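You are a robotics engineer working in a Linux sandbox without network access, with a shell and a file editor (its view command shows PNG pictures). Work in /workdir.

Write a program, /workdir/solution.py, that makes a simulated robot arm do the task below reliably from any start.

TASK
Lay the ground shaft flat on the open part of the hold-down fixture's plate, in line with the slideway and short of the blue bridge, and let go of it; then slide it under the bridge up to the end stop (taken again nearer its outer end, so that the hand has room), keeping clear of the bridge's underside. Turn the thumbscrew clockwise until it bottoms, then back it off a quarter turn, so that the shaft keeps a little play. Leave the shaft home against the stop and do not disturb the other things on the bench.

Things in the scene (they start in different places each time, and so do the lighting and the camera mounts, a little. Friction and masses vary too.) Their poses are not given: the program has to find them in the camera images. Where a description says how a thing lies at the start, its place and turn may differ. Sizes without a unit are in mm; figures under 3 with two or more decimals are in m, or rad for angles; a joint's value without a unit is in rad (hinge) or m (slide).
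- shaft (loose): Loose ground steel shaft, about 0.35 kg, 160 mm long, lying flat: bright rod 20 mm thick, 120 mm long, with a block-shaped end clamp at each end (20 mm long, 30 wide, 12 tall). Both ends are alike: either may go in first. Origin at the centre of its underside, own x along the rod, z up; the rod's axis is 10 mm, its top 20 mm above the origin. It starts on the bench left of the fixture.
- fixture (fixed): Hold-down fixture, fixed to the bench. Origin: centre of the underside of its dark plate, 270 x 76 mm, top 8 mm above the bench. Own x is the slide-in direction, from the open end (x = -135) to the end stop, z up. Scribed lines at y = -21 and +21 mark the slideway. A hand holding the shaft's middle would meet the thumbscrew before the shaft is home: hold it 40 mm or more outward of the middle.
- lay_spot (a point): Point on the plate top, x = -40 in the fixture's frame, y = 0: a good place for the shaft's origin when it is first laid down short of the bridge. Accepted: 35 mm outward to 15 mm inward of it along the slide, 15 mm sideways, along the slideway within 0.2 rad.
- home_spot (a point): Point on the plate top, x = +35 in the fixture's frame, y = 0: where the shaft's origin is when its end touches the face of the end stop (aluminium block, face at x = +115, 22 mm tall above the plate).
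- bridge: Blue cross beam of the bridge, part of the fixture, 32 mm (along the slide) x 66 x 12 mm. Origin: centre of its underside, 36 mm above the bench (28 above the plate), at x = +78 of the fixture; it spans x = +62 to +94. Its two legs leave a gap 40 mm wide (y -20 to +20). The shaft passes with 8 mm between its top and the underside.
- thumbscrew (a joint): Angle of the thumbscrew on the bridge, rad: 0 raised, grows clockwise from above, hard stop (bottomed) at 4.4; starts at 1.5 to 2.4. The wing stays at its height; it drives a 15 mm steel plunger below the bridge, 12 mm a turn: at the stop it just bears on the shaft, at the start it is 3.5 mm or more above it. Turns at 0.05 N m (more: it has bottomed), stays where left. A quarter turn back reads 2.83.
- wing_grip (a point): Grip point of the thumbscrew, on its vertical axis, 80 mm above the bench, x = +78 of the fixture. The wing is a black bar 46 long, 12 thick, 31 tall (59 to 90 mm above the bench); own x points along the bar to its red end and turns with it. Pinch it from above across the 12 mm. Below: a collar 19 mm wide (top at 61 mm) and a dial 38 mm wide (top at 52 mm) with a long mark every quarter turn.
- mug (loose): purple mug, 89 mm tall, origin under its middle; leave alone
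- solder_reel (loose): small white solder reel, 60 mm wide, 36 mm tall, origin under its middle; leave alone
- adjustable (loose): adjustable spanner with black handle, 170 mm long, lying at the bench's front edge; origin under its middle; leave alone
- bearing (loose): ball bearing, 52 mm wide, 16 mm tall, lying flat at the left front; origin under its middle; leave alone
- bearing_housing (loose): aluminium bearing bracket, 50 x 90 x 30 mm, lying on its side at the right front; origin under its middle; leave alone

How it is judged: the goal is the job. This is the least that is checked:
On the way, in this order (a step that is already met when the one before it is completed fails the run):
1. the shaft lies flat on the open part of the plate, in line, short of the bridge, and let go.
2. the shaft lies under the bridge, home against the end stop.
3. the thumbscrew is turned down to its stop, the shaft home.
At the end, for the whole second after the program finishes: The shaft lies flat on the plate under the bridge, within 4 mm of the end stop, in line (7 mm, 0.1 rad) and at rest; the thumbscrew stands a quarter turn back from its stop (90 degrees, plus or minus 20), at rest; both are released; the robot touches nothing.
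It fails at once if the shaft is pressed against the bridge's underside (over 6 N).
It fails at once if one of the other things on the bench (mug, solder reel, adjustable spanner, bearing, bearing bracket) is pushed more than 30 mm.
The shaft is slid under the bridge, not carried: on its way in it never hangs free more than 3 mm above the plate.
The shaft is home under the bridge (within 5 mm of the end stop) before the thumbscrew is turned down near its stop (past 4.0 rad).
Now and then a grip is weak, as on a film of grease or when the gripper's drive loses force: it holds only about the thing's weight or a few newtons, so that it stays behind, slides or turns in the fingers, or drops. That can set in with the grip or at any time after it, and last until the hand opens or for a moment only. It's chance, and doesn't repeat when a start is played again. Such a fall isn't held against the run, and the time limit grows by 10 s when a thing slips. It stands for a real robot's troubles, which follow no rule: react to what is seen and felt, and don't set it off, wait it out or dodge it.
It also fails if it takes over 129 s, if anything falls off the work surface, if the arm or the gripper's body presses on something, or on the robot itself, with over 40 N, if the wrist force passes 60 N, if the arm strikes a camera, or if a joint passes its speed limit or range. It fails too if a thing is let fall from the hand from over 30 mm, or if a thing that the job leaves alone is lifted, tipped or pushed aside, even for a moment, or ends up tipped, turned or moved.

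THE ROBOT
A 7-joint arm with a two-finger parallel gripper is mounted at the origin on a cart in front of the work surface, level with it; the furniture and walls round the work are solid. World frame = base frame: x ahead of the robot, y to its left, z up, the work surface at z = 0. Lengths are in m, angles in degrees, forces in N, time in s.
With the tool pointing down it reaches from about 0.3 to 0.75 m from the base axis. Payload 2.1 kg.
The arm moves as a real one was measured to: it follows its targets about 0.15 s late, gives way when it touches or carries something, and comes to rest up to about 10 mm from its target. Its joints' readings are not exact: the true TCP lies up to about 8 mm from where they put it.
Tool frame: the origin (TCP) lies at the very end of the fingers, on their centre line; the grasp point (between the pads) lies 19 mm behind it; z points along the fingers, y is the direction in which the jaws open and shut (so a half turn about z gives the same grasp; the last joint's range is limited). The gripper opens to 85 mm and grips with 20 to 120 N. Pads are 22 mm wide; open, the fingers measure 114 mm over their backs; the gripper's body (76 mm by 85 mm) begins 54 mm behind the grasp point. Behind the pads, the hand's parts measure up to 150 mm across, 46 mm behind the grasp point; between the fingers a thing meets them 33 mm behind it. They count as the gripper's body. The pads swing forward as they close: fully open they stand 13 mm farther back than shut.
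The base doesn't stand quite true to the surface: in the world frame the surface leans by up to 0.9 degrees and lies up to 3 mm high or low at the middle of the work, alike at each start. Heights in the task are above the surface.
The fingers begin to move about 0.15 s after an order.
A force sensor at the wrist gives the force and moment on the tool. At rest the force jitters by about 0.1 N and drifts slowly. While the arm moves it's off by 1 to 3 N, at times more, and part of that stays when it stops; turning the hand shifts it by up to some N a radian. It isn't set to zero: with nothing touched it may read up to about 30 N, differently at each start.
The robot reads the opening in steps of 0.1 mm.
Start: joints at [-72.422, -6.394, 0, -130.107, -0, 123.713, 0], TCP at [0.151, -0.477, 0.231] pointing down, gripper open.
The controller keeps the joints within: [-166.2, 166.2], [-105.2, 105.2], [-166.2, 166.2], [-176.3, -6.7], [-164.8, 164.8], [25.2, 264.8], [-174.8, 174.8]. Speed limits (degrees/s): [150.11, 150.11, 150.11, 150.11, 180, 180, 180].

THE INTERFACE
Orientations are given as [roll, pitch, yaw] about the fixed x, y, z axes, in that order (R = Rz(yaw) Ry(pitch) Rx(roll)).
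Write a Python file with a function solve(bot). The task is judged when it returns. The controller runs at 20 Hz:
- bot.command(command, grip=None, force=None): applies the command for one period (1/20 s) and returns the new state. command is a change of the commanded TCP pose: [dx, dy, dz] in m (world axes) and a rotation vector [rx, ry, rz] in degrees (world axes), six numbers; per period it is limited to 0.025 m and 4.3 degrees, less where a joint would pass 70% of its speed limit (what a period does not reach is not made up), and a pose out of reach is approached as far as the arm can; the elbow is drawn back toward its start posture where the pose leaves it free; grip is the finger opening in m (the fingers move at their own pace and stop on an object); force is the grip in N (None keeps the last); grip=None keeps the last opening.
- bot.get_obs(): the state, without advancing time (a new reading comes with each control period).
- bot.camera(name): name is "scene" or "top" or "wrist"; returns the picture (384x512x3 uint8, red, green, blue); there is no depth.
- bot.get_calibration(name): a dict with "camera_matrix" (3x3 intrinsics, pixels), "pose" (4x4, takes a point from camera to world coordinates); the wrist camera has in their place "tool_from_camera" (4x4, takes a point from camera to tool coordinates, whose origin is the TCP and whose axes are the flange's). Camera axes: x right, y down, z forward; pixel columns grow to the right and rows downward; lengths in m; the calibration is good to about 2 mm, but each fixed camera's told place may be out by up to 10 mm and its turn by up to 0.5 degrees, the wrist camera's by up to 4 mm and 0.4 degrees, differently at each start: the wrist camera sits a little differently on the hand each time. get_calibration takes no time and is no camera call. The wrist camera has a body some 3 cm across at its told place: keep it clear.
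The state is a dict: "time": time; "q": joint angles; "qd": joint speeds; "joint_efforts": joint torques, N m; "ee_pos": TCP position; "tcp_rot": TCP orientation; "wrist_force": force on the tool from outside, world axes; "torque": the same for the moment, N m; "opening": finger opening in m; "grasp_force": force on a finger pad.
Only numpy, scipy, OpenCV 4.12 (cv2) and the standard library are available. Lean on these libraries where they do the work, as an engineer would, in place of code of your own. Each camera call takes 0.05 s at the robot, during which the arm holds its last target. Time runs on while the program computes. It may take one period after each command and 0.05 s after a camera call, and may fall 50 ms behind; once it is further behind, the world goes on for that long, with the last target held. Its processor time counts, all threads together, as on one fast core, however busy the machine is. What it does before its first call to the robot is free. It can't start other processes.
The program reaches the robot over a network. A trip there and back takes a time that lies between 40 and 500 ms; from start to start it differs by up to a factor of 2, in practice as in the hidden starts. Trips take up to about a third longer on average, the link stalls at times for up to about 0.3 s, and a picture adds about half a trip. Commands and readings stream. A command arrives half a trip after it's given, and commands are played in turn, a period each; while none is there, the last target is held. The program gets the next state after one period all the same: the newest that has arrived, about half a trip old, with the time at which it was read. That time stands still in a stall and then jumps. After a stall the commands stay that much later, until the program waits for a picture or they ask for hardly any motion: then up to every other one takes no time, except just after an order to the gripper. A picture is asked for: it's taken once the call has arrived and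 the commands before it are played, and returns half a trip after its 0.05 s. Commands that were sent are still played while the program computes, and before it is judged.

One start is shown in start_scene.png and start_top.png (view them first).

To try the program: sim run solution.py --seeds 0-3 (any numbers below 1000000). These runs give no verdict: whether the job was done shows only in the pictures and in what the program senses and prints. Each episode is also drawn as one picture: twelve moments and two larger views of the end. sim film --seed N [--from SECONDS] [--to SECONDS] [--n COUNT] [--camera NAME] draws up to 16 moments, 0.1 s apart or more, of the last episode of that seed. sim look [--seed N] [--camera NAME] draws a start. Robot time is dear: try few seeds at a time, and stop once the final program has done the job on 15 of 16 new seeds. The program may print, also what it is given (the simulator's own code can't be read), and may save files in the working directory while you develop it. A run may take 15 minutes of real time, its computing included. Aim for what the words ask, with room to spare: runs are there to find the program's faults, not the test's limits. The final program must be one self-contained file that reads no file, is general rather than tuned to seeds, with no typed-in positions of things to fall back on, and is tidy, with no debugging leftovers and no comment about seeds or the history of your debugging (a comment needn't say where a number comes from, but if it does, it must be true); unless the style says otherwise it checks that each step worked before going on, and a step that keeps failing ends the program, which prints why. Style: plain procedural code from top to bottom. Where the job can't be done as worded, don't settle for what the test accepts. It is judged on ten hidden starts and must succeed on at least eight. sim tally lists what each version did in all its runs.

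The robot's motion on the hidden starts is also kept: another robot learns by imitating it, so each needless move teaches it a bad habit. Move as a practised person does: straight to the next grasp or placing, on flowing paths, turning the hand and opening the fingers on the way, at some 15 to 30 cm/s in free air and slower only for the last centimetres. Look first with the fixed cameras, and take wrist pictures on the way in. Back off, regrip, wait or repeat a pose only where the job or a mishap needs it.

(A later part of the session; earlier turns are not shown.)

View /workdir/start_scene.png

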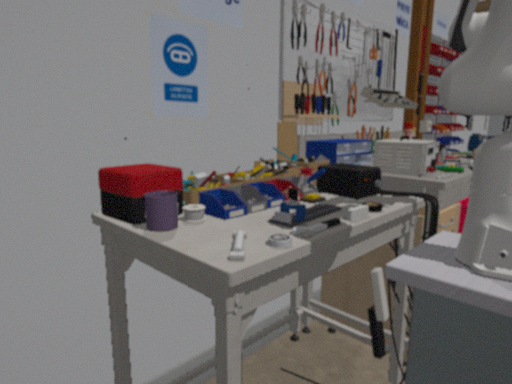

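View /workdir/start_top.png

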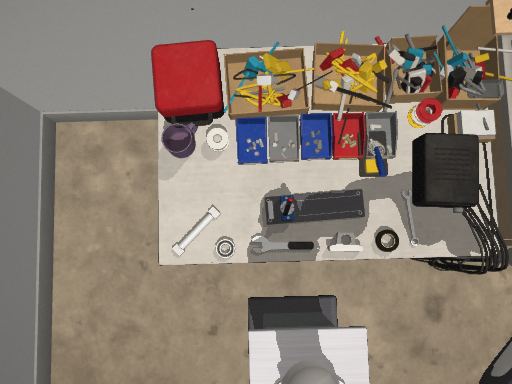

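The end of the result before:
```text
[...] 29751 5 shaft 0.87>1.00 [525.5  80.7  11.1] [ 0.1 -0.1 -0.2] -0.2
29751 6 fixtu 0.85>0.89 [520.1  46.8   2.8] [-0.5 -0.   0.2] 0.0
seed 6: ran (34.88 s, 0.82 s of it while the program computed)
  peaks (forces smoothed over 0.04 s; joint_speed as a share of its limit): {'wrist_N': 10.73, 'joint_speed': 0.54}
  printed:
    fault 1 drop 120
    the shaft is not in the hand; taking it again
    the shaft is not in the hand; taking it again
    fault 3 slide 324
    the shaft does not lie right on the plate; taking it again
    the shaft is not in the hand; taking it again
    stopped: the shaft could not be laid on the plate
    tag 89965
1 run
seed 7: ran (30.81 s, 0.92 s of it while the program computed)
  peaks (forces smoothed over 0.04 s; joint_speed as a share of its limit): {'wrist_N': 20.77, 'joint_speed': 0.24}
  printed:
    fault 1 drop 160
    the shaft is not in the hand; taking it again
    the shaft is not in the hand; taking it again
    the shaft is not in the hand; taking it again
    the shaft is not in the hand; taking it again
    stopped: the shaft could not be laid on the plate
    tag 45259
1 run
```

```bash
cd /workdir; python3 rep.py 89965 4 100 260 | cut -c1-150; cp m.png m2.png; python3 rep.py 45259; python3 rep.py 72139 >/dev/null; cp m.png m3.png;python3 rep.py 45259 >/dev/null
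```

View /workdir/m2.png

View /workdir/m.png

```text
0 0 fixture q=0.93 [497.6  40.3   0.1] [ 0.  -0.  87.1] moved [-0.9 -0.6  0.1]
0 0 fixture q=0.73 [497.4  40.4   0.1] [ -0.   -0.  -92.4] moved [0.8 0.4 0.1]
1 72 finger_ q=1.00 [ 0.6 -2.1 -3.3] [-0.   0.  -0.2] moved [ 0.6 -2.1 -3.3]
2 72 shaft_o q=1.00 [484.8 223.5   6.1] [ 0.  -0.2  6.5] moved [-2.1  0.4  6. ]
3 169 shaft_o q=1.00 [487.3 223.3   5.6] [-0.  -0.1  6.1] moved [-0.7 -0.3 -0.5]
4 263 shaft_o q=1.00 [488.1 222.4   5. ] [ 0.  -0.2  6. ] moved [-0.6 -0.2 -1.1]
5 365 fixture q=1.00 [503.5  41.8   4.6] [-0.1  0.  86.2] moved [-4.1  2.2 -1.5]
5 365 shaft_o q=0.63 [504.2  -7.3  78.1] [-0.5 -1.1 87.1] moved [-8.8  0.8  1.9]
6 465 fixture q=1.00 [503.2  42.6   4.9] [-0.1 -0.1 86.3] moved [0.7 0.3 0.3]
6 465 shaft_o q=0.38 [511.2   8.8  13. ] [-0.1 -0.1 86.2] moved [  8.8 -10.2   0.1]
7 491 shaft_o q=0.67 [489.8 -13.1  11.1] [ 0.   0.  83.3] moved [ 1.  -0.3 -1.7]
8 575 shaft_o q=0.56 [488.  -13.3   9.8] [-0.  -0.  82.1] moved [2.1 0.7 4.9]
grip 110 7.1 err(tool) [-0.5  0.2 -1.4  0.1 -0.1 -0.1] dF [ 0.6 -0.1 -1. ] op 18.4
free 130 8.0 err(tool) [ 1.8 -1.2 96.1  0.2  0.2  0.1] dF [ 0.1 -0.2 -6.2] op 18.9
grip 208 12.5 err(tool) [-0.5 -0.2 -1.5  0.1 -0.  -0. ] dF [ 0.1  0.1 -0.5] op 18.4
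free 228 13.4 err(tool) [  2.1  -2.2 102.3   0.2   0.3   0.5] dF [-0.9 -0.7 -4. ] op 19.4
grip 303 17.9 err(tool) [-0.5 -0.  -1.1  0.1 -0.   0. ] dF [ 0.8 -0.2 -1.3] op 18.4
free 332 19.4 err(tool) [ 25.4 -53.4  -3.3  -0.1   0.5  21.2] dF [-0.9 -0.2 -2.6] op 19.5
100 6.54 [484.8 223.5   9.1   6.5] err [-0.9  0.1  3.2  0.2  0.2  0.1] F [-1.9 -0.6 -0.1] -0.35 op 46.0 0 q7 26
104 6.74 [484.8 223.5   9.1   6.5] err [-0.7  0.1  1.7  0.1  0.1  0.1] F [-1.5 -0.3 -0.1] -0.35 op 46.0 0 q7 26
108 6.92 [484.8 223.5   9.1   6.5] err [-0.4 -0.4  1.2  0.   0.   0.1] F [-1.6 -0.5  0.1] -0.35 op 38.8 0 q7 26
112 7.15 [484.8 223.5   9.1   6.5] err [-0.2  0.2  1.2  0.1 -0.   0.1] F [-2.2 -0.7  1.1] -0.34 op 18.4 40 q7 25
116 7.32 [484.8 223.5  10.    6.5] err [-0.2  0.2  0.4  0.1  0.   0.1] F [-2.1 -0.3  1.2] -0.35 op 18.4 40 q7 25
120 7.56 [484.8 223.5  27.4   6.5] err [ -0.3   0.2 -17.1   0.    0.    0.1] F [-2.1 -0.5  1.1] -0.33 op 18.4 40 q7 24
124 7.72 [484.8 223.5  66.6   6.5] err [ -0.2   0.2 -56.2   0.    0.    0.1] F [-1.3 -0.2 -0.7] -0.35 op 18.4 40 q7 24
128 7.92 [484.8 223.4 105.8   6.5] err [  1.4   0.9 -91.1   0.2  -0.2   0. ] F [-1.4 -0.6 -5.1] -0.34 op 18.4 40 q7 23
132 8.15 [485.3 217.4 123.2   8.7] err [  6.1   7.1 -64.9   0.4  -0.7  -2.3] F [-1.5 -0.5  0.4] -0.34 op 23.9 0 q7 22
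136 8.34 [487.4 191.8 124.1  17.9] err [  2.4  33.1 -17.7   0.2  -0.9 -11.5] F [-1.9 -0.5  1.2] -0.35 op 10.6 0 q7 21
140 8.53 [487.4 191.8 124.1  17.9] err [ -0.3  29.4   7.3   0.   -0.8 -10.4] F [-2.4  0.5  1.3] -0.34 op 0.0 0 q7 19
144 8.76 [487.4 191.8 124.1  17.9] err [ 1.   5.1  4.9 -0.3  0.  -3.8] F [-2.  -1.7  0.5] -0.31 op 0.0 0 q7 9
148 8.94 [487.4 191.8 124.1  17.9] err [ 0.9 -4.5  2.3 -0.3  0.4 -0.9] F [-1.8 -1.1 -0.2] -0.31 op 20.7 0 q7 5
152 9.13 [487.6 193.4 123.8  17.4] err [-1.1 -2.9  2.3 -0.3  0.5  0.4] F [-1.8 -0.6  0.1] -0.29 op 45.9 0 q7 5
156 9.35 [488.9 211.1 120.5  11.2] err [ -3.3 -20.6   4.9  -0.3   0.6   6.7] F [-1.6 -0.9 -0.1] -0.30 op 46.0 0 q7 4
160 9.55 [489.9 224.6 118.1   6.6] err [ -4.6 -33.5   7.4  -0.2   0.6  11.4] F [-1.7 -1.1  0.2] -0.30 op 53.1 0 q7 4
164 9.76 [489.9 224.9 118.    6.5] err [ -6.3 -20.4   7.5  -0.2   0.5   7.4] F [-2.1 -1.7  0.8] -0.31 op 82.1 0 q7 10
168 9.96 [489.9 224.9 118.    6.5] err [-6.1  0.6  2.6 -0.2  0.6  2.1] F [-2.4  0.5 -0.3] -0.34 op 85.0 0 q7 17
--- picture
172 10.70 [487.9 223.5 113.5   6.8] err [ 0.1  0.2  5.1 -0.1  0.2  0.3] F [-1.7 -0.5  0.1] -0.34 op 85.0 0 q7 18
176 10.89 [487.4 223.3  87.3   6.2] err [ 0.6  0.3 31.3 -0.2  0.6  0.9] F [-1.8 -0.5  0.1] -0.35 op 85.0 0 q7 18
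180 11.08 [487.3 223.3  51.9   6.1] err [ 0.5  0.1 63.9 -0.2  0.6  0.9] F [-1.6 -0.4  1.3] -0.34 op 59.9 0 q7 18
184 11.28 [487.3 223.3  24.3   6.1] err [-3.2 -1.2 66.8 -0.1  0.4  0.3] F [-2.5 -1.1  1.1] -0.35 op 46.0 0 q7 19
188 11.50 [487.3 223.3  13.8   6.1] err [-4.6 -2.2 36.1 -0.1  0.3  0. ] F [-1.5 -0.5  0.3] -0.34 op 46.0 0 q7 20
192 11.64 [487.3 223.3   9.2   6.1] err [-4.7 -2.1 18.4 -0.   0.2  0. ] F [-1.7 -0.8 -0.6] -0.34 op 46.0 0 q7 20
196 11.89 [487.3 223.3   8.6   6.1] err [-1.  -0.2  3.8  0.1  0.1  0. ] F [-1.7 -0.6  0.1] -0.35 op 46.0 0 q7 20
200 12.09 [487.3 223.3   8.6   6.1] err [-0.5  0.2  2.3  0.1  0.   0. ] F [-1.8 -0.5  0.2] -0.35 op 46.0 0 q7 20
204 12.22 [487.3 223.3   8.6   6.1] err [-0.6  0.2  1.5  0.1  0.   0. ] F [-1.8 -0.5  0.1] -0.34 op 46.0 0 q7 20
208 12.50 [487.3 223.3   8.6   6.1] err [-0.3  0.4  1.3  0.1 -0.   0. ] F [-1.4 -0.3 -1.5] -0.35 op 18.4 40 q7 20
212 12.70 [487.3 223.3   8.7   6.1] err [-0.   0.6  1.2  0.1 -0.   0. ] F [-2.3 -0.7  1.5] -0.34 op 18.4 40 q7 20
216 12.88 [487.3 223.3  19.9   6.1] err [ -0.    0.6 -10.    0.1  -0.    0. ] F [-1.5 -0.4 -0.1] -0.33 op 19.4 11 q7 20
220 13.09 [487.3 223.3  55.8   6.1] err [ -0.1   0.6 -46.    0.1  -0.    0. ] F [-1.5 -0.5  0. ] -0.33 op 19.4 11 q7 20
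224 13.30 [487.3 223.3  97.    6.1] err [  0.5   0.8 -86.3   0.2  -0.1   0. ] F [-2.1 -1.6 -2.2] -0.34 op 19.4 11 q7 20
228 13.43 [487.5 220.2 121.4   7.2] err [  2.4   4.3 -99.4   0.2  -0.4  -1.1] F [-2.7 -1.5 -0.6] -0.34 op 17.0 3 q7 20
232 13.70 [487.7 217.2 123.2   8.3] err [  5.3   8.1 -38.    0.4  -0.8  -2.2] F [-1.8 -0.7  0. ] -0.34 op 0.0 0 q7 19
236 13.88 [487.7 217.2 123.2   8.3] err [ 3.   7.1 -1.6  0.2 -0.8 -2. ] F [-1.5 -0.8  1.5] -0.33 op 0.0 0 q7 19
240 14.09 [487.7 217.2 123.2   8.3] err [ 1.5  1.   9.7  0.  -0.5 -0.4] F [-1.3 -0.6 -0.1] -0.35 op 6.0 0 q7 17
244 14.30 [487.7 217.2 123.2   8.3] err [-1.8 -1.1  6.5 -0.2 -0.1 -0. ] F [-1.8 -0.4  0.1] -0.33 op 37.0 0 q7 16
248 14.49 [489.  219.3 121.9   7.7] err [-3.7 -3.4  7.3 -0.2  0.   0.6] F [-1.5 -0.6  0.2] -0.34 op 46.0 0 q7 16
252 14.59 [491.8 224.  118.7   6.4] err [-6.6 -8.2 10.5 -0.2  0.   2. ] F [-1.6 -0.3  0.2] -0.33 op 46.0 0 q7 16
256 14.88 [492.4 225.  118.    6.1] err [-7.4 -9.2 10.7 -0.2  0.1  2.2] F [-1.5 -0.5  0.4] -0.35 op 56.7 0 q7 16
0 0 fixture q=0.93 [488.2 -21.1   0. ] [-0.  -0.  94.9] moved [-4.4 -2.2  0. ]
0 0 fixture q=0.72 [488.  -20.9   0. ] [ -0.   -0.  -84.9] moved [4.2 2.  0. ]
1 76 finger_ q=0.91 [ 0.6  0.1 -1. ] [0.  0.  0.2] moved [ 0.6  0.1 -1. ]
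2 76 shaft_o q=0.87 [587.5 260.6   0.7] [  0.   -0.1 100.5] moved [-1.8  0.1  0.6]
3 181 fixture q=0.97 [490.4 -23.    4.3] [-0.1 -0.  94.7] moved [-1.7  3.9  3.6]
4 218 shaft_o q=0.73 [506.3 -77.6   2.8] [ 0.   0.  93.3] moved [-0.4 -0.4 -1.5]
5 306 shaft_o q=0.70 [484.1 -79.7   6.9] [-0.  -0.1 91.7] moved [-1.4  0.2  2.7]
6 393 shaft_o q=0.59 [482.5 -79.6   5. ] [-0.  -0.  90.5] moved [-0.7 -0.5  0.7]
7 481 shaft_o q=0.45 [446.3 -83.2   8.7] [ 0.  -0.  97.9] moved [-1.4  0.4  4.4]
7 481 shaft_o q=0.71 [429.6 -58.9  -0.3] [-0.   0.  93.6] moved [ 2.9 -0.2 -4.6]
8 499 shaft_o q=0.74 [429.  -53.3   2.6] [-0.   0.1 94.5] moved [0.6 1.1 2.9]
grip 117 7.0 err(tool) [-0.5 -0.3 -2.4 -0.1  0.1  0. ] dF [-0.3 -0.4 -1.2] op 18.5
free 168 9.6 err(tool) [ 60.1  25.8 -18.    0.5  -0.2  -0.8] dF [ 0.2  2.4 -4.4] op 18.5
grip 247 14.6 err(tool) [  0.1  -2.3 -13.5   0.2  -0.1  -0.1] dF [ 2.9 -0.4 -6.8] op 46.0
free 248 14.6 err(tool) [-0.3 -1.  -4.7  0.1 -0.1 -0.1] dF [-12.1   2.9  28.8] op 46.0
grip 256 15.1 err(tool) [-0.4 -1.  -5.   0.1 -0.1 -0. ] dF [ 0.8  0.8 -3.7] op 9.2
free 260 15.3 err(tool) [-1.3  2.  -7.4 -0.5 -0.2 -0. ] dF [-2.9 -0.1  5.6] op 9.2
grip 261 15.3 err(tool) [-1.1  2.5 -7.2 -0.5 -0.2 -0.1] dF [-5.6  0.3  9.4] op 0.1
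free 262 15.4 err(tool) [-1.3  1.8 -7.2 -0.5 -0.2 -0. ] dF [ 0.1 -0.1  0.2] op 0.1
grip 338 19.6 err(tool) [ -0.    0.5 -11.3  -0.1  -0.1  -0. ] dF [-2.4 -1.7 -1.5] op 46.0
free 341 19.8 err(tool) [-0.7 -0.1 -0.7 -0.  -0.1 -0. ] dF [-0.2  1.6 -1.5] op 46.0
grip 342 19.8 err(tool) [-0.6 -0.2 -0.6  0.  -0.1 -0. ] dF [-3.8  2.4 18.4] op 29.1
free 343 19.8 err(tool) [-0.7  0.2 -0.8 -0.1 -0.1 -0. ] dF [0.4 3.  4.5] op 44.7
grip 345 19.9 err(tool) [-0.7 -0.1 -0.7 -0.  -0.1 -0. ] dF [-5.3  1.1  5.9] op 4.0
free 348 20.1 err(tool) [-1.4  3.1 -3.2 -0.5 -0.2 -0. ] dF [-5.4 -0.1  6.7] op 11.6
grip 422 24.3 err(tool) [ -0.4  -4.5 -19.4   0.3  -0.1  -0. ] dF [ 2.  -0.5 -4.6] op 46.0
free 423 24.3 err(tool) [-1.1 -0.8 -2.6  0.1 -0.1 -0. ] dF [-12.6   1.5  22.6] op 46.0
grip 431 24.7 err(tool) [-1.1 -0.7 -2.8  0.1 -0.1 -0. ] dF [-0.8  0.5 -1.6] op 5.3
free 434 24.9 err(tool) [-1.8  2.5 -5.1 -0.5 -0.2 -0. ] dF [-6.1  0.2  8.1] op 12.9
grip 435 24.9 err(tool) [-1.5  2.8 -3.9 -0.5 -0.2 -0.1] dF [-2.5  0.8 10. ] op 0.0
free 436 25.0 err(tool) [-1.8  2.2 -4.9 -0.5 -0.2 -0. ] dF [-0.1  0.7  2.9] op 0.4
```

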